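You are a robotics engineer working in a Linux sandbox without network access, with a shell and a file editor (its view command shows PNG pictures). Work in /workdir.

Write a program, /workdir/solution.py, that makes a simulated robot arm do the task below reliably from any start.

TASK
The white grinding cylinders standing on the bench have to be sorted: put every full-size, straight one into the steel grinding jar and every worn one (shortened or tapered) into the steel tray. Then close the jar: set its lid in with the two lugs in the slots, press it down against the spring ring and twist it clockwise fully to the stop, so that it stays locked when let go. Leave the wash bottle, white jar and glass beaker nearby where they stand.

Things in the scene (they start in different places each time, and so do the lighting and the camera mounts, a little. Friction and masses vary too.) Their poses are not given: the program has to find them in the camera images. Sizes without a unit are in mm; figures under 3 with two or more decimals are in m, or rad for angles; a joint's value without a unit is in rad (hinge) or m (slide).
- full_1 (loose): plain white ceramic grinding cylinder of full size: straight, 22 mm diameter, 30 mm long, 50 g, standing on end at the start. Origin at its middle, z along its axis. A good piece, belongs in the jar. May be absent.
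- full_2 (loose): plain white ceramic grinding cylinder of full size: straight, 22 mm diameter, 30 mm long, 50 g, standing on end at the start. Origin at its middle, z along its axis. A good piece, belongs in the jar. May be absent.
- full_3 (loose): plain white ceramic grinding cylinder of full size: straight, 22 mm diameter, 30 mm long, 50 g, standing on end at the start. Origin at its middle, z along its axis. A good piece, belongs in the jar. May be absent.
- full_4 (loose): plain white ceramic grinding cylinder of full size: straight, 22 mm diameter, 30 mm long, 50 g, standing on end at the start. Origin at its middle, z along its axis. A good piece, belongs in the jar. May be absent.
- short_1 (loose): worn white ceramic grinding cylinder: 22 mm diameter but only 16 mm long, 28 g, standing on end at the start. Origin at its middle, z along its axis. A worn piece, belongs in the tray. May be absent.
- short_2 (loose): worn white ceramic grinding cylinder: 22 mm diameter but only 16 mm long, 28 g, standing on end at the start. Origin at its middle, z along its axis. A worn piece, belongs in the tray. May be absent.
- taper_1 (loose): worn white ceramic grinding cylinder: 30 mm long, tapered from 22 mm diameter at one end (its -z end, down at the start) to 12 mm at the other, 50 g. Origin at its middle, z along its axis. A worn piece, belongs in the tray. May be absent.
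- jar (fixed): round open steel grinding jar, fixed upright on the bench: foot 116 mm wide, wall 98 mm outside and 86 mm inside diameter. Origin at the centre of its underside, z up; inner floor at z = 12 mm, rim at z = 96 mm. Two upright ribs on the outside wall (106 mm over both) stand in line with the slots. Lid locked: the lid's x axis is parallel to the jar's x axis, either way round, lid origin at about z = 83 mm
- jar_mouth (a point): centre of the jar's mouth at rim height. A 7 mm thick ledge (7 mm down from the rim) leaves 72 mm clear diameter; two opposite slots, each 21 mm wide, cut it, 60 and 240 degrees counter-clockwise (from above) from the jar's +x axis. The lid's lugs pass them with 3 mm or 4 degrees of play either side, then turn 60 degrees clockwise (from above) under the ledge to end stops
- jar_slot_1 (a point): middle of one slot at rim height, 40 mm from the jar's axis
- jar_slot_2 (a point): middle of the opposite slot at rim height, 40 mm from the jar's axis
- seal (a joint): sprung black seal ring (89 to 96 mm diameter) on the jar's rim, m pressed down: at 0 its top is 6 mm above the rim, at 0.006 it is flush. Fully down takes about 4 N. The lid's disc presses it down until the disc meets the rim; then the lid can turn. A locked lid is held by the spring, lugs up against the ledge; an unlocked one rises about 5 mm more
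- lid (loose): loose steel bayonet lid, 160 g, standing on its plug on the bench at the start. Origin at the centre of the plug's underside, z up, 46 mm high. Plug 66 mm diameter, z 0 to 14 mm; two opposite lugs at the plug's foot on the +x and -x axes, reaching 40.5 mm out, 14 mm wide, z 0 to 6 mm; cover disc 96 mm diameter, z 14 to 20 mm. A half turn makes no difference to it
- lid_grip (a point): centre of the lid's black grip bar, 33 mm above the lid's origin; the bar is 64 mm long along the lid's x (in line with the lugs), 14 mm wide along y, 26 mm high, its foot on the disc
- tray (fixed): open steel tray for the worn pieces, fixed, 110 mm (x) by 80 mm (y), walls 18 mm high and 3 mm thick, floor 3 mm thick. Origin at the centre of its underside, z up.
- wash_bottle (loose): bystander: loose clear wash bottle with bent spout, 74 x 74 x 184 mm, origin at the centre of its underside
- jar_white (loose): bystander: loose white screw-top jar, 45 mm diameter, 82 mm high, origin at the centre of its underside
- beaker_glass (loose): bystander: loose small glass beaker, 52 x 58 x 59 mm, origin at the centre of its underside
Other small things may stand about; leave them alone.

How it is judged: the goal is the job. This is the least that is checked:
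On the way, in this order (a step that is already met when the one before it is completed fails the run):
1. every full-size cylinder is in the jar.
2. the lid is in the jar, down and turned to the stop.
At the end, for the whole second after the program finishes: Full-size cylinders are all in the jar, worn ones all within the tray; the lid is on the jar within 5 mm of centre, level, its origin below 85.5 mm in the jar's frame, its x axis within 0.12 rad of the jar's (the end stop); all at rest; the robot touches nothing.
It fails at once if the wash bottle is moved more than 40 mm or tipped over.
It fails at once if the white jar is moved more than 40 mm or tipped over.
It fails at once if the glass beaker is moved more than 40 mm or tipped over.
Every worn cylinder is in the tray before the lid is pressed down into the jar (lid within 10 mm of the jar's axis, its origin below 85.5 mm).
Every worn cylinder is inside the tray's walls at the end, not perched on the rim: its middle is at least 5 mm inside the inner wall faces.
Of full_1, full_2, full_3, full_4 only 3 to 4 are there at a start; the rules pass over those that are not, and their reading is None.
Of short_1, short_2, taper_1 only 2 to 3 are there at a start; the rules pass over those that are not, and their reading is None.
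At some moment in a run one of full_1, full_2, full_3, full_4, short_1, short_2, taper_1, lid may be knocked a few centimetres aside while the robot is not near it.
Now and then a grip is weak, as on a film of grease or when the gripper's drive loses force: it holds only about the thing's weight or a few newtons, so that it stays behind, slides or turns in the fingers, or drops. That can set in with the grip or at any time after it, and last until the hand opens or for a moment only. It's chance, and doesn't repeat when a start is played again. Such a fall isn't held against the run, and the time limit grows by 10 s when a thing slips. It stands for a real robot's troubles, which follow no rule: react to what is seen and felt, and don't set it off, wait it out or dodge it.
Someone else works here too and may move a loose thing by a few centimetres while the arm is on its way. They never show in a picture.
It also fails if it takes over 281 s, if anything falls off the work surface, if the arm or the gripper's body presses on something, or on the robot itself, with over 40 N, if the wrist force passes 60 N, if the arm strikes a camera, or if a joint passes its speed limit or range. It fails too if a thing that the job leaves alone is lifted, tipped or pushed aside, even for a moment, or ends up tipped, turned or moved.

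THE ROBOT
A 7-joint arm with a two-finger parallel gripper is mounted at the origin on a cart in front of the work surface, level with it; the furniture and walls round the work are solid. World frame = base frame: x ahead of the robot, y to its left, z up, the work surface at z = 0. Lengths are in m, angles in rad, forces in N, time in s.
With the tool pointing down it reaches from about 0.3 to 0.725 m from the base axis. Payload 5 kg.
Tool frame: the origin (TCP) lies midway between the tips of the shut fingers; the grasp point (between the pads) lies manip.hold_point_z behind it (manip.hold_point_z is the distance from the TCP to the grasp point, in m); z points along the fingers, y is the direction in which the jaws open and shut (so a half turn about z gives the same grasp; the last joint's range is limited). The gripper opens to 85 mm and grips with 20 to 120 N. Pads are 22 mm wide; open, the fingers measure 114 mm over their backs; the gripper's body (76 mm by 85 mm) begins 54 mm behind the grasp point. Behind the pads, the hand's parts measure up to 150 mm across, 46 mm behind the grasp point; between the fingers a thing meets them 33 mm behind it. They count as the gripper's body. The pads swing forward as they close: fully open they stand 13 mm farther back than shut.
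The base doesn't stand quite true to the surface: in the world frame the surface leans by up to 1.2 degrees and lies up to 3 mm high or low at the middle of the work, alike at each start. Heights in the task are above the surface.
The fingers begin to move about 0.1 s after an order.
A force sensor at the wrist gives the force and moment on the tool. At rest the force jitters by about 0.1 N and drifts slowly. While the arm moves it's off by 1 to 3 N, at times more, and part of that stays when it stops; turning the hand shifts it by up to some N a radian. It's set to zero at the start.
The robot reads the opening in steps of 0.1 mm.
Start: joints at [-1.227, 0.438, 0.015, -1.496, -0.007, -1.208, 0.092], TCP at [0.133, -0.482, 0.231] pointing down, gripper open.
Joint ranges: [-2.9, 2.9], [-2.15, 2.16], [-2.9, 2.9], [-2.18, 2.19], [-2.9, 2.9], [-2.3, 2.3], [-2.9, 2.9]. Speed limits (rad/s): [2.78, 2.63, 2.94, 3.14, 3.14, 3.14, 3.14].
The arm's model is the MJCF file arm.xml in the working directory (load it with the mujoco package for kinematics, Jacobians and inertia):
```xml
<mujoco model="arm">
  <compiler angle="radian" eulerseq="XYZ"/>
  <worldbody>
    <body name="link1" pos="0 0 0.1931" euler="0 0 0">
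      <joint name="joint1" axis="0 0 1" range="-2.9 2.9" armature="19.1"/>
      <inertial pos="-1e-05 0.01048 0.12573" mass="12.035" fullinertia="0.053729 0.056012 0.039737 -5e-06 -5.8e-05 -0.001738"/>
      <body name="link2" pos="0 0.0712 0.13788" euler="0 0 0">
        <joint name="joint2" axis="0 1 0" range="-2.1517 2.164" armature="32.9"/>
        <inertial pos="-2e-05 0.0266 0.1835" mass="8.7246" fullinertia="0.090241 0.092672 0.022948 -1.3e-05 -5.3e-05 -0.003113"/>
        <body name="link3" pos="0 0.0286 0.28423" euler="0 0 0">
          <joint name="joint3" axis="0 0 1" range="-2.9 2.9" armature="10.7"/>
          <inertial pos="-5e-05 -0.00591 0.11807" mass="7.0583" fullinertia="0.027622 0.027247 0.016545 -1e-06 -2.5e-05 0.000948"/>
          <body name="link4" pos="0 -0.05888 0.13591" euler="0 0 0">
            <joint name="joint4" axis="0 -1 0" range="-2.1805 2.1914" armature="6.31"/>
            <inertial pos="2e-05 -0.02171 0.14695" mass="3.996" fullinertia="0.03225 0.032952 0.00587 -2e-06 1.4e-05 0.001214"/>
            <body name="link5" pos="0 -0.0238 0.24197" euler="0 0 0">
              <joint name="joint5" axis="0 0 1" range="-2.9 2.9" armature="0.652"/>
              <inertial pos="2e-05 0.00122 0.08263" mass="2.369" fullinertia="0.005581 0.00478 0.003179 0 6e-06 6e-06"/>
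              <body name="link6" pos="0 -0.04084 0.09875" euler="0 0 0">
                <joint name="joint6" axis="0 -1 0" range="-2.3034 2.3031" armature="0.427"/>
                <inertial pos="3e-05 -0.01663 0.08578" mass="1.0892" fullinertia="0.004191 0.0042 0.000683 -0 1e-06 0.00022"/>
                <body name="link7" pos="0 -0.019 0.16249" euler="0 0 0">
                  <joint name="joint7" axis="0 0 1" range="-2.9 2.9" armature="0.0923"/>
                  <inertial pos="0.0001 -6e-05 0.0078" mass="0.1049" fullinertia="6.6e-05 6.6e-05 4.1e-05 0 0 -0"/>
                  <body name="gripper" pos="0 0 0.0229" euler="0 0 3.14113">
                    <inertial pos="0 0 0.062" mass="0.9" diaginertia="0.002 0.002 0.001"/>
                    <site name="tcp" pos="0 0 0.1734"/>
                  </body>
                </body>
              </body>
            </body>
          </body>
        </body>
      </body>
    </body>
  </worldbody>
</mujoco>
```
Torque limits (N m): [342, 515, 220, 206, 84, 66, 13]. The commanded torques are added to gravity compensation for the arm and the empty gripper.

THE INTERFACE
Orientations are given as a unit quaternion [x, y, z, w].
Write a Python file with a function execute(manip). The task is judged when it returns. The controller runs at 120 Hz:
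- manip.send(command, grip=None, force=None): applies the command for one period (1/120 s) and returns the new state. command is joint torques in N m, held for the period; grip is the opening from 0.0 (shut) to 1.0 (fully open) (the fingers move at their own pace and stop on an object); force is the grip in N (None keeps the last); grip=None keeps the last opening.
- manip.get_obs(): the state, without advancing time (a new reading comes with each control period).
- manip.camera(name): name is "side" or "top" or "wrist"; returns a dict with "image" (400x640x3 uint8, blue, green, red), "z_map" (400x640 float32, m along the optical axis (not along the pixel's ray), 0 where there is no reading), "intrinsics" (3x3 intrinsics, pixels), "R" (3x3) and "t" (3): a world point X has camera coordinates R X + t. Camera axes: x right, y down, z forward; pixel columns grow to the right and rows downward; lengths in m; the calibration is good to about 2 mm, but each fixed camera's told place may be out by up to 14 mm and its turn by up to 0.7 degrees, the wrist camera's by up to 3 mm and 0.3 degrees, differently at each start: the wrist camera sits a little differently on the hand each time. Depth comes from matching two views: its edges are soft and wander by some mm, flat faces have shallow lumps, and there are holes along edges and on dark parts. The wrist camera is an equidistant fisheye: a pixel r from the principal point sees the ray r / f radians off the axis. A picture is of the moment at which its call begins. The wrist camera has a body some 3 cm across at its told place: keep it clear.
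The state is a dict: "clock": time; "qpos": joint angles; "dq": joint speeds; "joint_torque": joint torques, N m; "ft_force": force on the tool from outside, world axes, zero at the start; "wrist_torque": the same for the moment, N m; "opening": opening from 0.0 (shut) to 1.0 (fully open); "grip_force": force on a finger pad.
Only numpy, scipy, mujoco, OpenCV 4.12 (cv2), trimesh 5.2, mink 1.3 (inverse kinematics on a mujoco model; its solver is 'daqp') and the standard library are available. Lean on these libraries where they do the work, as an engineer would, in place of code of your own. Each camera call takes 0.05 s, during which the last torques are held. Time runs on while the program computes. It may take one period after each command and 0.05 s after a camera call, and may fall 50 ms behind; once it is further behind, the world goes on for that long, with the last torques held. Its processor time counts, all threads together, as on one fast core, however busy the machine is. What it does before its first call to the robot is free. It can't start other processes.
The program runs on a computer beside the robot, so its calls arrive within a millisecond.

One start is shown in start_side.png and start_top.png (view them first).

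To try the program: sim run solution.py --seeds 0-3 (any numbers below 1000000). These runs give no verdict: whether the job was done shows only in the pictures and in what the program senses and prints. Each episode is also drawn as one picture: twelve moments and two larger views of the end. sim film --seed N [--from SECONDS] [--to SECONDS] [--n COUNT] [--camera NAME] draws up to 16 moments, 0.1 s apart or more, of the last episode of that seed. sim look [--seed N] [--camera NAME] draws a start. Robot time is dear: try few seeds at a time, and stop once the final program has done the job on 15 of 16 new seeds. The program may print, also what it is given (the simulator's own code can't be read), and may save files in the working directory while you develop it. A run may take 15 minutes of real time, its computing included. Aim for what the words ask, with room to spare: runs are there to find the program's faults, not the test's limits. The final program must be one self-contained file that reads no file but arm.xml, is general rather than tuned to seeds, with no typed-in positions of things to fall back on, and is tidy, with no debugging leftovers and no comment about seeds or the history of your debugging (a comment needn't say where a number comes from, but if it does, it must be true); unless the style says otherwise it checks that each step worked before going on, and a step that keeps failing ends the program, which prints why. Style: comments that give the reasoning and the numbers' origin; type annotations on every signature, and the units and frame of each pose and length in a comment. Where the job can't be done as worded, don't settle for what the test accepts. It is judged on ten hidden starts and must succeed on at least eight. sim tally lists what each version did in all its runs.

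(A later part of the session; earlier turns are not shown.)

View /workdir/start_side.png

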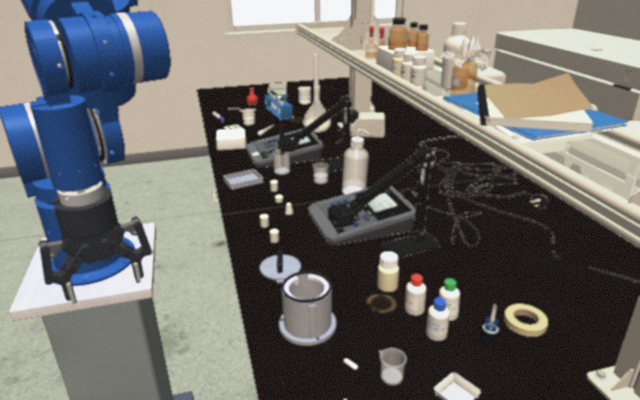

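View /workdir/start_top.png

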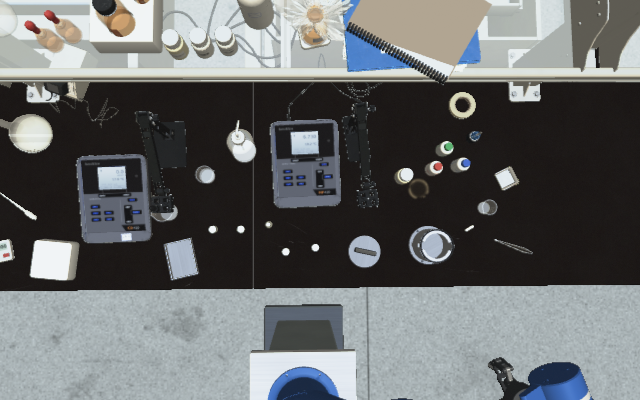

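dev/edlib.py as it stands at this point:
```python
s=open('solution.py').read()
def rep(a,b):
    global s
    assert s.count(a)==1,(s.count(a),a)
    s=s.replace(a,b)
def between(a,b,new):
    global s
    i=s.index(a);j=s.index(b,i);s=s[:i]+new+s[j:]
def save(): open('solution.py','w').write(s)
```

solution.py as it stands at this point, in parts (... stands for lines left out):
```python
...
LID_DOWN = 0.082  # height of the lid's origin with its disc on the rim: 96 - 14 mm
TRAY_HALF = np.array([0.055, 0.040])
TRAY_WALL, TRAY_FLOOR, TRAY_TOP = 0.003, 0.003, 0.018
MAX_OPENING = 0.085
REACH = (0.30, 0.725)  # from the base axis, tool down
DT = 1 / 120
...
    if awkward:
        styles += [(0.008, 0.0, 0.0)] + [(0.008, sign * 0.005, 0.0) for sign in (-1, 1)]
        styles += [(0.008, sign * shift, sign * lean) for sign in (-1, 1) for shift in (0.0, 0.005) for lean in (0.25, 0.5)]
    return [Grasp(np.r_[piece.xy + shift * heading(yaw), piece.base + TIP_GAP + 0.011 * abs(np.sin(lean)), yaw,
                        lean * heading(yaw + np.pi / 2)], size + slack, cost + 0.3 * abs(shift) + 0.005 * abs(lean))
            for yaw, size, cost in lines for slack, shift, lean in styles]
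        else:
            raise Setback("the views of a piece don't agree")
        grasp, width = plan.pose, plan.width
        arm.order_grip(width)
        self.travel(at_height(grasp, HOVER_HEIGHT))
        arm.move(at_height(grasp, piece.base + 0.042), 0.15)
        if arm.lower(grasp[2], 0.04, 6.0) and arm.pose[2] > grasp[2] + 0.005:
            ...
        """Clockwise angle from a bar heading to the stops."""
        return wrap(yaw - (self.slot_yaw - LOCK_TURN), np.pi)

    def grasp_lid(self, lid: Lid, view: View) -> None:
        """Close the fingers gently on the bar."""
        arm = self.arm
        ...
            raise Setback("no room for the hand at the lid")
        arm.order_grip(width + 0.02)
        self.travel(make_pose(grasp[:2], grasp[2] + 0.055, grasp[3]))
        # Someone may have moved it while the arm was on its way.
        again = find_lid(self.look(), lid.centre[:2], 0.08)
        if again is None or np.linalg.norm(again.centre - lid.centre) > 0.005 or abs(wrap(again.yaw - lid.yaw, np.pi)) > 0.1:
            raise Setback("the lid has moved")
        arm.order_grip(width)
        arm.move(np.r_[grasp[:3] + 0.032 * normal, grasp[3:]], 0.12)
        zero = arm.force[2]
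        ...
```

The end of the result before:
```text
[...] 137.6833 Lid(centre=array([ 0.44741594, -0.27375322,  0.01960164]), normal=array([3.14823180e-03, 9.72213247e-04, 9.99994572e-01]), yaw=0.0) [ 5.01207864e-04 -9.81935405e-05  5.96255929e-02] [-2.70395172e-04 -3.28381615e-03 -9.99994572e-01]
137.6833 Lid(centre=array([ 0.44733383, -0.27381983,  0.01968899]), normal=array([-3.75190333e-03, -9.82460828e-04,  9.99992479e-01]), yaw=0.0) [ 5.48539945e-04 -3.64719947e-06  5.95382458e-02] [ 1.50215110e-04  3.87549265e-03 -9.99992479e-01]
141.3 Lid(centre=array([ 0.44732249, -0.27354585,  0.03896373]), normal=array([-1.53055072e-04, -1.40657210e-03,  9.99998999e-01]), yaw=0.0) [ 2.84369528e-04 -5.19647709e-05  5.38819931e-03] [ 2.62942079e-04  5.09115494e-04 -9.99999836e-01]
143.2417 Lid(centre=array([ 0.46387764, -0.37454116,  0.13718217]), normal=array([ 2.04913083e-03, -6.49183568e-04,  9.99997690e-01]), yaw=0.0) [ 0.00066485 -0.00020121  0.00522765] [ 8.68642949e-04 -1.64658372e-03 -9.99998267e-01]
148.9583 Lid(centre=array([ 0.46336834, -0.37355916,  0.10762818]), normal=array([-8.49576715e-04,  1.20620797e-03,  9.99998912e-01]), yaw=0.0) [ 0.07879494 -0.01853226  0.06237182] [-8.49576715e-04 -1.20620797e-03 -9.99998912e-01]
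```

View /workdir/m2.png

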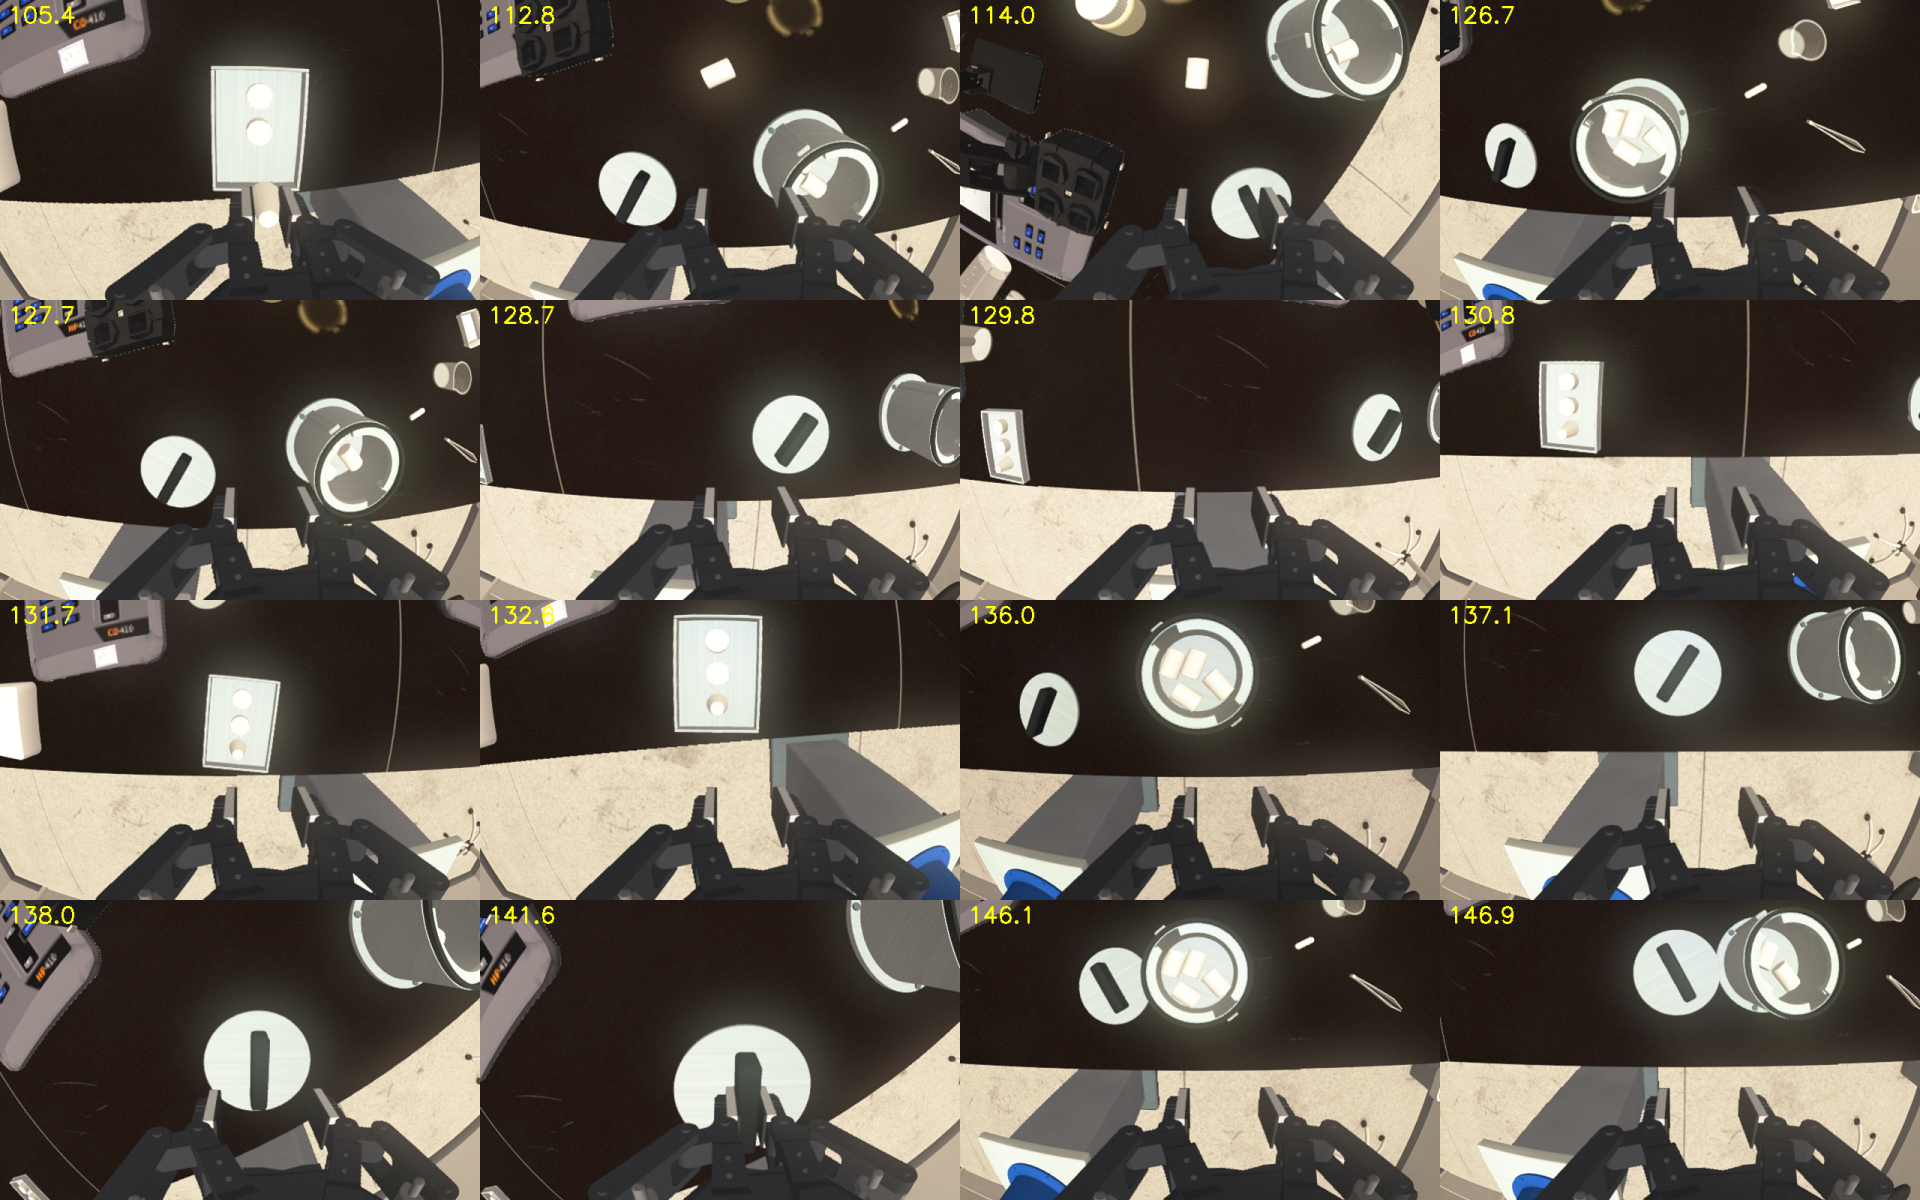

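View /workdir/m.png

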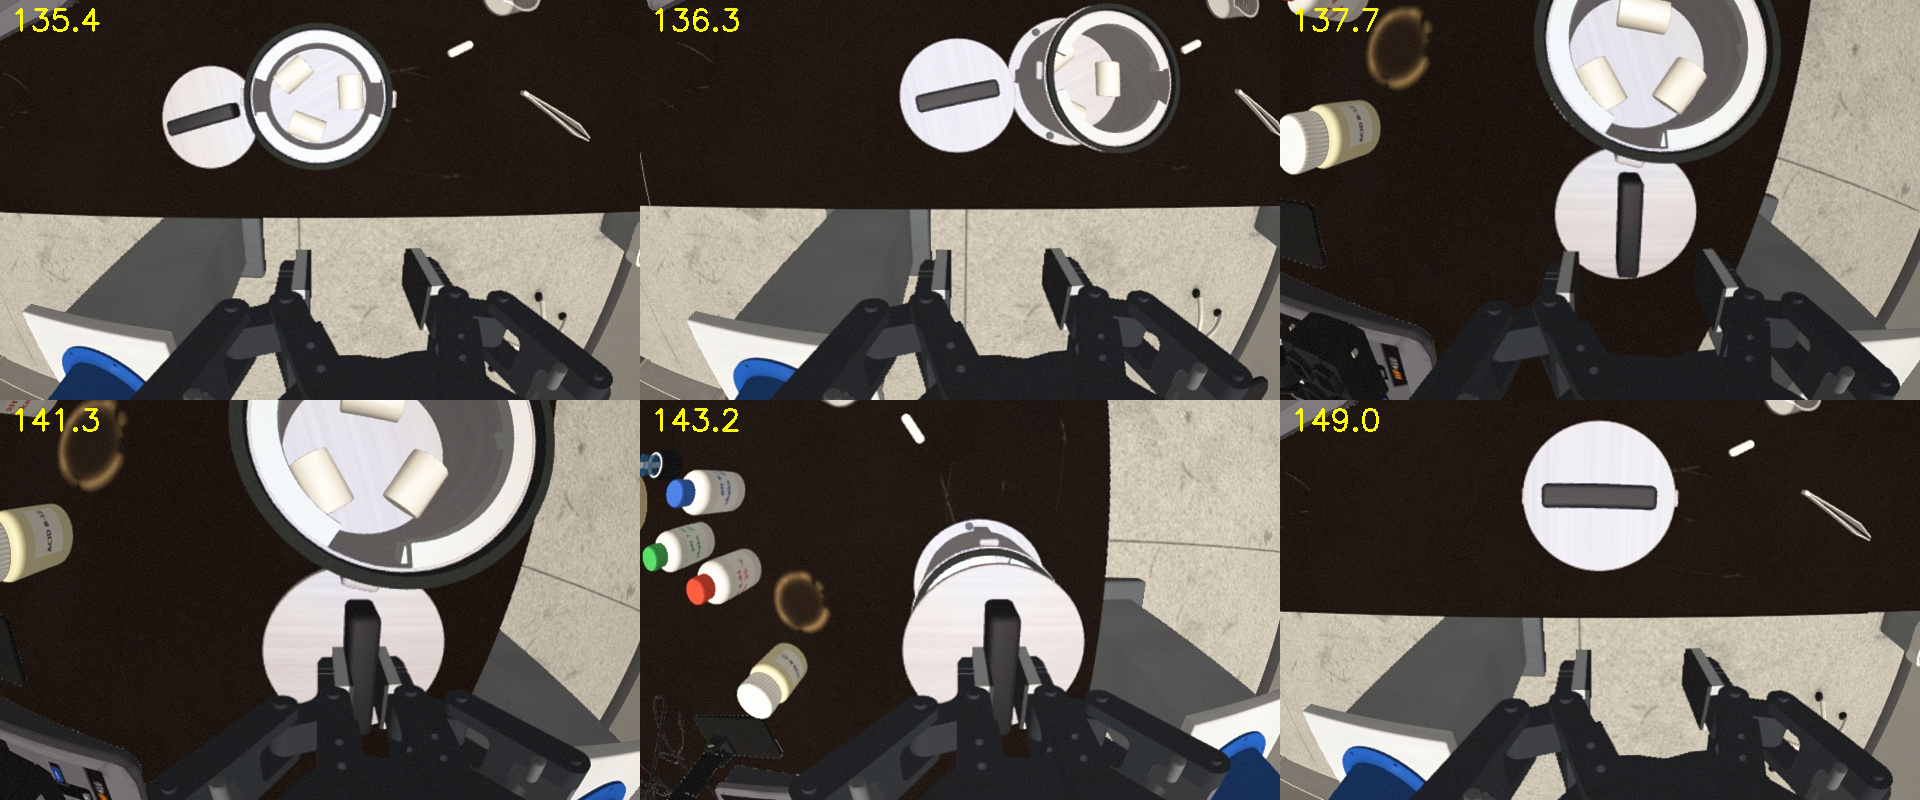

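```bash
cd /workdir; cat > dev/ed8.py <<'E'
from edlib import *
between('''    def grasp_lid(''','''        # Someone may have moved''','''    def plan_lid_grasp(self, lid: Lid, view: View) -> Grasp:
        """The grasp of the bar that keeps the hand clearest of everything else."""
        xy = lid.centre[:2]
        obstacles = self.obstacles(view, xy)
        if self.is_seated(lid):
            # It is going to be pressed level and turned, so the tool is upright with the turn to spare.
            normal, skews, turn = np.array([0.0, 0.0, 1.0]), [0.0], max(self.turn_left(lid.yaw), 0.0) + 0.15
        else:
            # Where the hand has no room square to the bar, closing askew spins the lid into line.
            normal, skews, turn = lid.normal, np.radians(np.arange(-60, 61, 15)), 0.0
        options = [Grasp(np.r_[lid.centre + TIP_GAP * normal, yaw, lean_to(normal).as_rotvec()[:2]],
                         (BAR_WIDTH + PAD_WIDTH * abs(np.sin(skew))) / np.cos(skew) + 0.018, 0.012 * abs(skew))
                   for skew in skews for yaw in usable_yaws(xy, lid.yaw + skew, np.pi, turn)]
        grasp, room = self.roomiest(options, obstacles[np.linalg.norm(obstacles[:, :2] - xy, axis=1) > DISC_RADIUS + 0.004])
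        if room < 0.001:
            raise Failure("there is no room for the hand at the lid")
        return grasp

    def grasp_lid(self, lid: Lid, view: View) -> None:
        """Close the fingers gently on the bar."""
        arm = self.arm
        plan = self.plan_lid_grasp(lid, view)
        grasp = plan.pose
        arm.order_grip(max(plan.width, 0.056))  # wide enough to see the disc between the fingers
        self.travel(make_pose(grasp[:2], grasp[2] + 0.055, grasp[3]))
''')
rep('''        arm.order_grip(width)
        arm.move(np.r_[grasp[:3] + 0.032 * normal, grasp[3:]], 0.12)''','''        arm.order_grip(plan.width)
        arm.move(np.r_[grasp[:3] - 0.032 * tool_axes(grasp)[:, 2], grasp[3:]], 0.12)''')
rep("MAX_OPENING = 0.085","MAX_OPENING, PAD_WIDTH = 0.085, 0.022")
rep("TIP_GAP + 0.011 * abs(np.sin(lean))","TIP_GAP + PAD_WIDTH / 2 * abs(np.sin(lean))")
save()
E
python dev/ed8.py; sed -n '640,1300p' solution.py; awk 'length>120' solution.py | wc -l
```

```text
                            loss="cauchy", f_scale=0.0004)
        yield Lid(middle + axes @ fit.x[:2], normal)


def find_lid(view: View, xy: Array, radius: float) -> Lid | None:
    """The lid within radius of xy, if it lies there with its bar up."""
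    for lid in find_discs(view, xy, radius):
        local = (view.points[view.near(lid.centre, 0.06)] - lid.centre) @ lean_to(lid.normal).as_matrix()
        bar = local[(np.abs(local[:, 2] - (LID_TOP - DISC_TOP)) < 0.004)
                    & (np.linalg.norm(local[:, :2], axis=1) < BAR_LENGTH / 2 + 0.004), :2]
        if len(bar) > 200:
            spread, directions = np.linalg.eigh(np.cov(bar.T))
            if spread[1] > 5 * spread[0]:  # 21 for the whole bar
                lid.yaw = np.arctan2(directions[1, 1], directions[0, 1])
                return lid
    return None


# --------------------------------------------------------------------------------------- job

@dataclass
class Grasp:
    """A way to bring the open fingers round a thing."""
    pose: Array
    width: float  # gap between the pads on the way in (m)
    cost: float = 0.0  # clearance (m) worth giving up to have an ideal grasp instead


def grasps_for(piece: Piece, awkward: bool) -> list[Grasp]:
    """Square grasps from straight above or, if awkward, also those that help next to a wall.

    These open less, sit off centre or higher, are up to 30 degrees askew (closing squares the
    piece up) or lean about the jaws' axis, raised so that the pads' corners clear the bench.
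    """
    length, diameter = PIECE_SHAPES[piece.kind][0], 2 * PIECE_RADIUS
    if piece.axis is None:
        lines = [(yaw, diameter, 0.0) for yaw in usable_yaws(piece.xy, 0.0, np.pi / 12)]
    else:
        lines = [(yaw, across * np.cos(skew) + along * abs(np.sin(skew)), cost + 0.004 * abs(skew))
                 for turn, across, along, cost in ((0.0, diameter, length, 0.0), (np.pi / 2, length, diameter, 0.002))
                 for skew in ((0.0, -0.26, 0.26, -0.52, 0.52) if awkward else (0.0,))
                 for yaw in usable_yaws(piece.xy, piece.axis + turn + skew, np.pi)]
    # (slack in the gap, shift along the tool's x axis, lean)
    styles = [(0.016, 0.0, 0.0)]
    if awkward:
        styles += [(0.008, 0.0, 0.0)] + [(0.008, sign * 0.005, 0.0) for sign in (-1, 1)]
        styles += [(0.008, sign * shift, sign * lean) for sign in (-1, 1) for shift in (0.0, 0.005) for lean in (0.25, 0.5)]
    return [Grasp(np.r_[piece.xy + shift * heading(yaw), piece.base + TIP_GAP + PAD_WIDTH / 2 * abs(np.sin(lean)), yaw,
                        lean * heading(yaw + np.pi / 2)], size + slack, cost + 0.3 * abs(shift) + 0.005 * abs(lean))
            for yaw, size, cost in lines for slack, shift, lean in styles]


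class Job:
    """The task's steps, and what has been learnt about the scene."""

    def __init__(self, manip: Any) -> None:
        cv2.setNumThreads(1)  # all threads' time counts against the clock
        piece_models()
        self.manip = manip
        self.arm = Arm(manip)
        self.home = self.arm.pose  # out of the top camera's way
        # Corrections to the wrist camera's told mounting, in the tool frame.
        self.mount_turn, self.mount_shift = np.eye(3), np.zeros(3)
        self.overview = read_overview(self.top_view())
        self.top_shift = np.zeros(2)  # the top camera's error, once known
        self.fixed = self.overview.tall  # (n, 3) points on things that stay put and must be cleared
        self.jar, self.slot_yaw = self.overview.jar, 0.0
        self.tray, self.tray_yaw = self.overview.tray, 0.0
        self.lid_xy = self.overview.lid
        self.in_jar = 0  # pieces let go inside the jar's mouth
        self.setbacks = 0
        self.false_leads: list[Array] = []  # (x, y) where a closer look showed no piece at all
        shot = manip.camera("wrist")
        tcp, axes = self.arm.tool_in_world()
        self.camera_offset = (-shot["t"] @ shot["R"] - tcp) @ axes  # tool frame

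    def report(self, text: str) -> None:
        """Print a line with the time."""
        print(f"{self.arm.state['clock']:6.1f} s  {text}")

    # Seeing and travelling

    def top_view(self) -> View:
        """A picture from the top camera, in the world frame."""
        shot = self.manip.camera("top")
        return View(shot, shot["R"].T, -shot["t"] @ shot["R"], fisheye=False)

    def snap(self) -> tuple[dict, Array, Array]:
        """A raw wrist picture, with the TCP and the tool's axes (world frame) at that moment."""
        self.arm.hold(0.1)
        self.arm.rest()
        tcp, axes = self.arm.tool_in_world()
        return self.manip.camera("wrist"), tcp, axes

    def develop(self, shot: dict, tcp: Array, axes: Array, hide: float | None = 0.003) -> View:
        """A raw wrist picture in the bench frame, less the hand and hide (m) more below the TCP."""
        to_bench, origin = self.arm.bench_axes.T, self.arm.bench_origin
        view = View(shot, to_bench @ axes @ self.mount_turn @ axes.T @ shot["R"].T,
                    to_bench @ (-shot["t"] @ shot["R"] + axes @ self.mount_shift - origin), fisheye=True)
        if hide is not None:
            view.hide_hand(pose_from_axes(to_bench @ (tcp - origin), to_bench @ axes, 0.0), hide)
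        return view

    def look(self, hide: float | None = 0.003) -> View:
        """Look from where the hand is."""
        return self.develop(*self.snap(), hide)

    def camera_over(self, xy: Array, yaw: float, z: float = LOOK_HEIGHT) -> None:
        """Bring the wrist camera over xy (as nearly as the arm reaches), with the TCP at height z or more."""
        tcp = xy - (tool_axes(make_pose(xy, z, yaw)) @ self.camera_offset)[:2]
        radius = np.linalg.norm(tcp)
        self.travel(make_pose(tcp * np.clip(radius, REACH[0] + 0.04, REACH[1] - 0.04) / radius, z, yaw))

    def look_at(self, xy: Array) -> View:
        """An overview with xy in the middle of what the fingers leave free."""
        self.camera_over(xy + [0.03, 0.0], 0.0)
        return self.look()

    def free_height(self, poses: Array, z: float, load: float) -> float:
        """Lowest TCP height from z up at which all the poses clear the fixed things."""
        for pose in poses:
            near = self.fixed[np.linalg.norm(self.fixed[:, :2] - pose[:2], axis=1) < 0.2]
            while clearance(at_height(pose, z), near, self.arm.opening * MAX_OPENING, load) < 0.014:
                z += 0.005
                if z > 0.3:
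                    raise Setback("there is no free way there")
        return z

    def travel(self, goal: Array, load: float = 0.0) -> None:
        """Go up, across and down to the goal, or as near above it as is free.

        A load (its radius in m) is carried slowly and as low as can be, so that it stays close if it drops.
        """
        arm = self.arm
        end = self.free_height([goal], goal[2], load)
        cruise = self.free_height(np.linspace(arm.pose, goal, 30)[3:], max(end, HOVER_HEIGHT + 0.01 * (load > 0)), load)
        if arm.pose[2] < cruise - 0.001:
            arm.move(at_height(arm.pose, cruise), 0.2)
        self.check_load(load)
        arm.move(at_height(goal, cruise), 0.2 if load else 0.35)
        arm.move(at_height(goal, end), 0.2)
        self.check_load(load)

    def check_load(self, load: float) -> None:
        """The fingers run shut when they lose what they held."""
        if load and not self.arm.holding:
            raise Setback("it slipped out of the fingers")

    def recover(self, setback: Setback) -> None:
        """Count a setback and get the hand clear for another try."""
        self.report(f"setback: {setback}")
        self.setbacks += 1
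        if self.arm.pose[2] < HOVER_HEIGHT:
            self.arm.move(at_height(self.arm.pose, HOVER_HEIGHT), 0.1)
        if self.setbacks > 12:
            raise Failure(f"too many setbacks, the last: {setback}")

    def obstacles(self, view: View, xy: Array) -> Array:
        """Points on whatever stands near xy, above the tray's floor."""
        # Depth bleeds from bright things onto the dark pixels round them, which would fatten them.
        bright = view.grey > BRIGHT
        fringe = (cv2.dilate(bright.astype(np.uint8), np.ones((9, 9), np.uint8)) > 0) & ~bright
        seen = thin_out(view.points[view.near(xy, 0.13) & ~fringe & (view.points[..., 2] > 0.007)], 0.003)
        # The jar and the tray are known better than they are seen.
        seen = seen[(np.linalg.norm(seen[:, :2] - self.jar, axis=1) > FOOT_RADIUS + 0.003)
                    & ((np.abs(self.outside_tray(seen[:, :2])) > 0.005) | (seen[:, 2] > TRAY_TOP + 0.003))]
        return np.vstack([seen, self.fixed[np.linalg.norm(self.fixed[:, :2] - xy, axis=1) < 0.2]])

    def roomiest(self, options: list[Grasp], obstacles: Array) -> tuple[Grasp, float]:
        """The best of several grasps to be reached from above, and its clearance."""
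        def room(grasp: Grasp) -> float:
            lifts = (0.0, 0.015, 0.04, 0.08) if np.linalg.norm(grasp.pose[4:]) > 0.05 else (0.0,)
            return min(clearance(at_height(grasp.pose, grasp.pose[2] + lift), obstacles, grasp.width) for lift in lifts)

        # Room beyond 14 mm is no better; then the squarest grasp with the least turning wins.
        rooms = [room(grasp) for grasp in options]
        best = int(np.argmax([min(r, 0.014) - grasp.cost - 0.0005 * abs(grasp.pose[3] - self.arm.pose[3])
                              for r, grasp in zip(rooms, options)]))
        return options[best], rooms[best]

    # Measuring the fixed things

    def calibrate_at_jar(self) -> None:
        """Measure the bench plane, the jar and the wrist camera's mounting from two opposite views.

        Turning the hand half round reverses the mounting errors, so the mean of the two views is
        true and half their difference is the error.
        """
        bearing = np.arctan2(self.jar[1], self.jar[0])
        self.camera_over(self.jar, bearing - np.pi / 2, LOOK_HEIGHT + 0.02)
        self.jar = locate_jar(self.look(), self.jar)
        snaps = []
        for yaw in (bearing - np.pi / 2, bearing + np.pi / 2):
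            self.camera_over(self.jar, yaw)
            snaps.append(self.snap())
        first_axes = snaps[0][2]

        planes = [view.bench_plane(view.near(self.jar, 0.25)) for view in (self.develop(*s) for s in snaps)]
        normal = planes[0][1] + planes[1][1]
        normal /= np.linalg.norm(normal)
        self.mount_turn = Rotation.from_rotvec(np.cross(planes[0][1], normal) @ first_axes).as_matrix()
        level = np.mean([point @ normal for point, _ in planes])
        self.arm.bench_axes, self.arm.bench_origin = lean_to(normal).as_matrix(), level * normal
        self.arm.restart()

        views = [self.develop(*s) for s in snaps]
        (first, first_yaw), (second, second_yaw) = (measure_jar(v, locate_jar(v, self.jar)) for v in views)
        difference = wrap(second_yaw - first_yaw, np.pi)
        if np.linalg.norm(second - first) > 0.012 or abs(difference) > np.radians(4):
            raise Failure("the two views of the jar disagree")
        self.jar, self.slot_yaw = (first + second) / 2, first_yaw + difference / 2
        self.mount_shift = np.r_[self.jar - first, 0.0] @ first_axes
        self.report(f"jar at {np.round(self.jar, 4)}, slots at {np.degrees(self.slot_yaw):.1f} deg")

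        # The jar also shows how far out the top camera is, and its known shape replaces its blur.
        self.top_shift = self.jar - self.overview.jar
        tall = self.fixed + np.r_[self.top_shift, 0.0]
        wall = [np.r_[self.jar + JAR_RADIUS * heading(a), z]
                for a in np.arange(0, 2 * np.pi, 0.12) for z in np.linspace(0.012, SEAL_TOP, 10)]
        foot = [np.r_[self.jar + FOOT_RADIUS * heading(a), FOOT_TOP] for a in np.arange(0, 2 * np.pi, 0.05)]
        self.fixed = np.vstack([tall[np.linalg.norm(tall[:, :2] - self.jar, axis=1) > 0.075], wall, foot])
        self.lid_xy = self.overview.lid + self.top_shift

    def locate_tray(self) -> None:
        """Measure the tray while it is empty."""
        guess = self.overview.tray + self.top_shift
        self.tray, self.tray_yaw = measure_tray(self.look_at(guess), guess)
        grid = self.tray + square_grid(0.07, 0.002).reshape(-1, 2)
        rim = grid[np.abs(self.outside_tray(grid) + TRAY_WALL / 2) < TRAY_WALL / 2]
        self.fixed = np.vstack([self.fixed, np.c_[rim, np.full(len(rim), TRAY_TOP)]])
        self.report(f"tray at {np.round(self.tray, 3)}, heading {np.degrees(self.tray_yaw):.0f} deg")

    # Sorting

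    def outside_tray(self, xy: Array) -> Array:
        """How far each (x, y) is beyond the tray's outer faces; negative within them."""
        return (np.abs((xy - self.tray) @ spin(self.tray_yaw)[:2, :2]) - TRAY_HALF).max(axis=-1)

    def in_tray(self, piece: Piece) -> bool:
        """Whether its middle is well inside the walls (5 mm is asked; on the floor it is 8 or more)."""
        return bool(self.outside_tray(piece.xy) < -TRAY_WALL - 0.0055)

    def pieces_in(self, view: View, xy: Array, radius: float) -> list[Piece]:
        """The pieces in a view near xy: on the bench, in the tray or dropped on the lid."""
        lid = find_lid(view, xy, radius + DISC_RADIUS)
        if lid is not None:
            self.lid_xy = lid.centre[:2]

        def support(points: Array) -> Array:
            """Heights of the jar, tray and lid, each a little wider for the soft depth."""
            to_jar, to_tray = np.linalg.norm(points - self.jar, axis=-1), self.outside_tray(points)
            height = np.select([to_jar < JAR_RADIUS + 0.005, to_jar < FOOT_RADIUS,
                                to_tray < -TRAY_WALL - 0.001, to_tray < 0.001],
                               [LOOK_HEIGHT, FOOT_TOP, TRAY_FLOOR, TRAY_TOP])
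            if lid is not None:
                local = (points - lid.centre[:2]) @ spin(lid.yaw)[:2, :2]
                height[np.linalg.norm(local, axis=-1) < DISC_RADIUS + 0.001] = lid.centre[2]
                height[(np.abs(local) < [BAR_LENGTH / 2 + 0.002, BAR_WIDTH / 2 + 0.002]).all(axis=-1)] = LOOK_HEIGHT
            return height

        return find_pieces(view, xy, radius, support)

    def sweep(self, spots: list[Array]) -> list[Piece]:
        """Look over the spots with the wrist camera; the pieces found that are not yet in the tray."""
        found: list[Piece] = []
        # Work along the bench from the nearer end, each view taking in all spots within 90 mm.
        spots = sorted(spots, key=lambda s: s[1])
        if spots and abs(spots[-1][1] - self.arm.pose[1]) < abs(spots[0][1] - self.arm.pose[1]):
            spots.reverse()
        while spots:
            group = np.array([s for s in spots if np.linalg.norm(s - spots[0]) < 0.15])
            middle = (group.min(axis=0) + group.max(axis=0)) / 2
            spots = [s for s in spots[1:] if np.linalg.norm(s - middle) > 0.09]
            known = [p.xy for p in found] + self.false_leads
            found += [p for p in self.pieces_in(self.look_at(middle), middle, 0.16)
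< truncated lines 276-348 >
...rom {np.round(piece.xy, 3)}, {1000 * arm.width:.1f} mm wide")
        arm.move(at_height(arm.pose, arm.pose[2] + 0.02), 0.08)
        self.check_load(PIECE_RADIUS)
        return piece

    def put_in_jar(self) -> None:
        """Let the held piece go inside the jar's mouth."""
        arm = self.arm
        # Each piece goes a little to another side, so that they don't pile up into the lid's way.
        yaw = (0.0, 0.0, -np.pi / 2, -np.pi / 2)[self.in_jar % 4]
        xy = self.jar + (-1) ** self.in_jar * 0.009 * heading(yaw)
        self.travel(make_pose(xy, SEAL_TOP + 0.04, yaw), load=0.016)
        if arm.lower(JAR_RIM - 0.012, 0.05, 6.0) and arm.pose[2] > JAR_RIM:
            self.report("the piece touched down early")
        self.in_jar += arm.holding
        arm.grip(arm.width + 0.007)
        arm.move(at_height(arm.pose, SEAL_TOP + 0.025), 0.15)

    def yaw_along_tray(self) -> float:
        """The yaw along the tray's long side that takes the least turning."""
        return min(usable_yaws(self.tray, self.tray_yaw, np.pi), key=lambda yaw: abs(yaw - self.arm.pose[3]))

    def put_in_tray(self, piece: Piece) -> None:
        """Set the held piece down in the emptiest part of the tray."""
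        arm = self.arm
        yaw = self.yaw_along_tray()  # the jaws open across the tray, so three pieces fit in a row
        self.travel(make_pose(self.tray - 0.03 * heading(yaw), HOVER_HEIGHT + 0.01, yaw), load=0.016)
        view = self.look(hide=0.015)
        points = view.points[view.near(self.tray, 0.07) & (view.points[..., 2] > 0.010)]
        local = (points[:, :2] - self.tray) @ spin(yaw)[:2, :2]
        taken = local[(np.abs(local) < TRAY_HALF - TRAY_WALL - 0.005).all(axis=1), 0]
        # The far end first: the camera then always has a clear view of what is already there.
        place = min((0.030, 0.0, -0.030), key=lambda x: np.count_nonzero(np.abs(taken - x) < 0.015) // 30)
        arm.move(make_pose(self.tray + place * heading(yaw), arm.pose[2], yaw), 0.15)
        arm.move(at_height(arm.pose, 0.05), 0.15)
        if not arm.lower(TRAY_FLOOR + TIP_GAP + 0.005, 0.04, 4.0):
            arm.lower(TRAY_FLOOR + TIP_GAP, 0.008, 3.0)
        held = arm.holding
        arm.grip(max(arm.width, 2 * PIECE_RADIUS) + 0.010)
        arm.move(at_height(arm.pose, HOVER_HEIGHT), 0.12)
        if not held:
            raise Setback(f"the {piece.kind} piece slipped out over the tray")

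    def deliver(self, pieces: list[Piece]) -> None:
        """Take the pieces where they belong, those nearest the tray first."""
        for seen in sorted(pieces, key=lambda p: np.linalg.norm(p.xy - self.tray)):
            try:
                piece = self.pick(seen)
                if piece.kind == "full":
                    self.put_in_jar()
                else:
                    self.put_in_tray(piece)
            except Setback as setback:
                self.recover(setback)  # the next sweep finds the piece again

    def all_sorted(self, total: int) -> bool:
        """Whether the jar and the tray hold that many pieces, and no fewer of each sort than any start has."""
        self.camera_over(self.tray, self.yaw_along_tray(), 0.10)
        worn = sum(self.in_tray(p) for p in self.pieces_in(self.look(), self.tray, 0.07))
        self.camera_over(self.jar, 0.0)
        # The volume also counts a piece that slipped from the fingers into the jar.
        volume = count_in_jar(self.look(), self.jar)
        self.report(f"{worn} pieces in the tray; {self.in_jar} let go in the jar, which holds the volume of {volume:.1f}")
        full = max(self.in_jar, int(volume + 0.3))  # hollows under the pieces add about a tenth
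        return full >= 3 and worn >= 2 and full + worn >= total

    def sort_pieces(self) -> None:
        """Sort until the bench is seen to be clear and all the pieces are accounted for."""
        specks = [speck + self.top_shift for speck in self.overview.specks]
        pieces = self.sweep(specks)
        self.report(f"found: {', '.join(p.kind for p in pieces)}")
        # A piece moved between two views would count twice, and a stray speck once too often.
        total = min(len(pieces), sum(any(np.linalg.norm(p.xy - s) < 0.06 for p in pieces) for s in specks))
        for _ in range(8):
            self.deliver(pieces)
            pieces = self.sweep(self.strip() + [p.xy for p in pieces])
            if pieces:
                continue
            if self.all_sorted(total):
                return
            pieces = self.search_widely()
            if not pieces:
                if self.all_sorted(total):
                    return
                raise Failure(f"not all of the {total} pieces can be found")
        raise Failure("pieces are still left on the bench")

    # Closing the jar

    def view_lid(self) -> tuple[Lid, View]:
        """Look straight down on the lid, searching for it if it isn't where it was."""
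        self.arm.order_grip(0.045)
        for attempt in range(4):
            self.camera_over(self.lid_xy, 0.0, LOOK_HEIGHT + 0.02 * self.over_jar(self.lid_xy))
            view = self.look()
            lid = find_lid(view, self.lid_xy, 0.15)
            if lid is None:
                self.sweep(self.strip())
                continue
            moved = np.linalg.norm(lid.centre[:2] - self.lid_xy)
            self.lid_xy = lid.centre[:2]
            if moved < 0.03:
                return lid, view
        raise Failure("the lid can't be found with its bar up")

    def over_jar(self, xy: Array) -> bool:
        """Whether a lid centred at xy would rest on the jar."""
        return bool(np.linalg.norm(xy - self.jar) < JAR_RADIUS)

    def is_seated(self, lid: Lid) -> bool:
        """Whether the plug is in the mouth: the origin is then at 88 mm or less, on the ledge at 96."""
        return bool(np.linalg.norm(lid.centre[:2] - self.jar) < 0.005 and lid.centre[2] - DISC_TOP < 0.092
                    and lid.normal[2] > np.cos(np.radians(4)))

    def turn_left(self, yaw: float) -> float:
        """Clockwise angle from a bar heading to the stops."""
        return wrap(yaw - (self.slot_yaw - LOCK_TURN), np.pi)

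    def plan_lid_grasp(self, lid: Lid, view: View) -> Grasp:
        """The grasp of the bar that keeps the hand clearest of everything else."""
        xy = lid.centre[:2]
        obstacles = self.obstacles(view, xy)
        if self.is_seated(lid):
            # It is going to be pressed level and turned, so the tool is upright with the turn to spare.
            normal, skews, turn = np.array([0.0, 0.0, 1.0]), [0.0], max(self.turn_left(lid.yaw), 0.0) + 0.15
        else:
            # Where the hand has no room square to the bar, closing askew spins the lid into line.
            normal, skews, turn = lid.normal, np.radians(np.arange(-60, 61, 15)), 0.0
        options = [Grasp(np.r_[lid.centre + TIP_GAP * normal, yaw, lean_to(normal).as_rotvec()[:2]],
                         (BAR_WIDTH + PAD_WIDTH * abs(np.sin(skew))) / np.cos(skew) + 0.018, 0.012 * abs(skew))
                   for skew in skews for yaw in usable_yaws(xy, lid.yaw + skew, np.pi, turn)]
        grasp, room = self.roomiest(options, obstacles[np.linalg.norm(obstacles[:, :2] - xy, axis=1) > DISC_RADIUS + 0.004])
        if room < 0.001:
            raise Failure("there is no room for the hand at the lid")
        return grasp

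    def grasp_lid(self, lid: Lid, view: View) -> None:
        """Close the fingers gently on the bar."""
        arm = self.arm
        plan = self.plan_lid_grasp(lid, view)
        grasp = plan.pose
        arm.order_grip(max(plan.width, 0.056))  # wide enough to see the disc between the fingers
        self.travel(make_pose(grasp[:2], grasp[2] + 0.055, grasp[3]))
        # Someone may have moved it while the arm was on its way.
        again = find_lid(self.look(), lid.centre[:2], 0.08)
        if again is None or np.linalg.norm(again.centre - lid.centre) > 0.005 or abs(wrap(again.yaw - lid.yaw, np.pi)) > 0.1:
            raise Setback("the lid has moved")
        arm.order_grip(plan.width)
        arm.move(np.r_[grasp[:3] - 0.032 * tool_axes(grasp)[:, 2], grasp[3:]], 0.12)
        zero = arm.force[2]
        if arm.move(grasp, 0.035, lambda: arm.force[2] - zero > 7.0) and arm.pose[2] > grasp[2] + 0.004:
            raise Setback("a finger landed on the lid's bar")
        arm.grip(0.0)
        if abs(arm.width - BAR_WIDTH) > 0.004:
            self.release_lid()
            raise Setback("the fingers missed the lid's bar")

    def release_lid(self) -> None:
        """Open the fingers and rise clear of the bar."""
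        self.lid_xy = self.arm.pose[:2]
        self.arm.grip(min(max(self.arm.width, BAR_WIDTH) + 0.022, MAX_OPENING))
        self.arm.move(at_height(self.arm.pose, self.arm.pose[2] + 0.04), 0.12)

    def lid_in_hand(self) -> tuple[Array, Array]:
        """Middle of the disc's top face and the lid's axes, both in the tool frame, as seen now."""
        pose = self.arm.pose
        self.check_load(DISC_RADIUS)
        axes = tool_axes(pose)
        for disc in find_discs(self.look(hide=None), pose[:2], 0.03):
            centre, normal = (disc.centre - pose[:3]) @ axes, disc.normal @ axes
            # At least half of the bar must still be between the pads.
            if np.linalg.norm(centre[:2]) < 0.010 and centre[2] < 0.013 and -normal[2] > np.cos(np.radians(8)):
                along = np.cross(normal, [0.0, 1.0, 0.0])  # the jaws square the bar up
                along /= np.linalg.norm(along)
                return centre, np.c_[along, np.cross(normal, along), normal]
        raise Setback("the lid has slid in the fingers")

    def pose_for_lid(self, hold: tuple[Array, Array], z: float, yaw: float) -> Array:
        """Tool pose that puts the held lid level on the jar's axis, its origin at height z."""
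        centre, lid_axes = hold
        axes = spin(yaw) @ lid_axes.T
        return pose_from_axes(np.r_[self.jar, z + DISC_TOP] - axes @ centre, axes, yaw)

    def bring_lid(self, rest_xy: Array, offset: float) -> tuple[tuple[Array, Array], float]:
        """Carry the grasped lid to just over the slots, turned by offset; returns the hold and its yaw.

        A lid that slides in the fingers is stood on the bench at rest_xy, to be grasped afresh.
        """
        arm = self.arm
        arm.move(at_height(arm.pose, arm.pose[2] + 0.02), 0.08)
        arm.grip(0.0, FIRM_GRIP)  # only now: squeezing harder would press the lid on the bench
        try:
            hold = self.lid_in_hand()
            yaw = min(usable_yaws(self.jar, self.slot_yaw + offset, np.pi, LOCK_TURN + 0.2),
                      key=lambda y: abs(y - arm.pose[3]))
            self.travel(self.pose_for_lid(hold, SEAL_TOP + 0.01, yaw), load=DISC_RADIUS)
            hold = self.lid_in_hand()
        except Setback:
            if arm.holding:
                if np.linalg.norm(arm.pose[:2] - rest_xy) > 0.02:
                    high = arm.pose[2] + 0.02  # it hangs lower than it did
                    self.travel(make_pose(rest_xy, high, arm.pose[3]), load=DISC_RADIUS)
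                arm.lower(DISC_TOP + TIP_GAP, 0.03, 5.0)
            raise
        arm.move(self.pose_for_lid(hold, SEAL_TOP, yaw), 0.08)
        return hold, yaw

    def press_and_twist(self, hold: tuple[Array, Array], yaw: float) -> None:
        """Press the held lid down on the rim and turn it clockwise until the stops resist."""
        arm = self.arm
        arm.grip(0.0, FIRM_GRIP)
        offset = self.pose_for_lid(hold, 0.0, yaw)[2]  # of the TCP above the lid's origin
        # The seal takes 4 N, so 10 N means metal on metal. The extra travel allows for the bar
        # sliding up until the disc meets the fingertips.
        zero = arm.force[2]
        for z, speed in ((LID_DOWN + 0.004, 0.015), (LID_DOWN - hold[0][2] - 0.004, 0.004)):
            if z + offset < arm.pose[2] and arm.move(at_height(arm.pose, z + offset), speed,
                                                     lambda: arm.force[2] - zero > 10.0):
                break
        z = arm.pose[2] - offset
        self.report(f"lid pressed to {1000 * z:.1f} mm with {arm.force[2] - zero:.1f} N")
        if z > LID_DOWN + 0.003:
            raise Setback("the lid doesn't go down")
        # The lugs have 1 mm of room under the ledge, so the height is simply held while turning.
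        turn = self.turn_left(yaw) + np.radians(7)
        zero_torque, width = arm.state["wrist_torque"][2], arm.width
        off = arm.pose - self.pose_for_lid(hold, z, yaw)  # eased out during the turn
        # Sliding on the rim takes about 0.2 N m. A bar that turns in the fingers prises them apart.
        stopped = arm.follow(lambda s: self.pose_for_lid(hold, z, yaw - s * turn) + (1 - s) * off, turn / 0.35, 0.3,
                             lambda: arm.state["wrist_torque"][2] - zero_torque > 0.9 or arm.width > width + 0.004)
        self.report(f"twist {'met resistance' if stopped else 'ran out'} "
                    f"{np.degrees(self.turn_left(arm.pose[3])):.1f} deg before the expected stop")

    def close_jar(self) -> None:
        """Put the lid on and lock it, going by what the camera shows after each try."""
        rest_xy = self.lid_xy
        misses = 0
        for _ in range(9):
            lid, view = self.view_lid()
            left = self.turn_left(lid.yaw)
            if self.is_seated(lid):
                self.report(f"lid seen at {1000 * (lid.centre[2] - DISC_TOP):.1f} mm, {np.degrees(left):.1f} deg before the stop")
                if abs(left) < np.radians(3) and lid.centre[2] - DISC_TOP < 0.0855:
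                    return
            elif not self.over_jar(self.lid_xy):
                rest_xy = self.lid_xy
            try:
                self.grasp_lid(lid, view)
                try:
                    if self.is_seated(lid):
                        hold, yaw = (np.array([0.0, 0.0, TIP_GAP]), np.diag([1.0, -1.0, -1.0])), self.arm.pose[3]
                    else:
                        # A lid left on the jar has caught on the ledge: try a little to either side.
                        misses += self.over_jar(lid.centre[:2])
                        hold, yaw = self.bring_lid(rest_xy, np.radians((0, 0, 3, -3)[misses % 4]))
                    self.press_and_twist(hold, yaw)
                finally:
                    self.release_lid()
            except Setback as setback:
                self.recover(setback)
        raise Failure("the lid won't lock")

    def run(self) -> None:
        """The whole task."""
        self.calibrate_at_jar()
        self.locate_tray()
        self.sort_pieces()
        self.close_jar()
        self.report("done: pieces sorted, lid locked")


def execute(manip: Any) -> None:
    """Do the task, or stop and say why it can't be done."""
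    try:
        Job(manip).run()
    except (Failure, Setback) as reason:
        print(f"stopped: {reason}")
5
```

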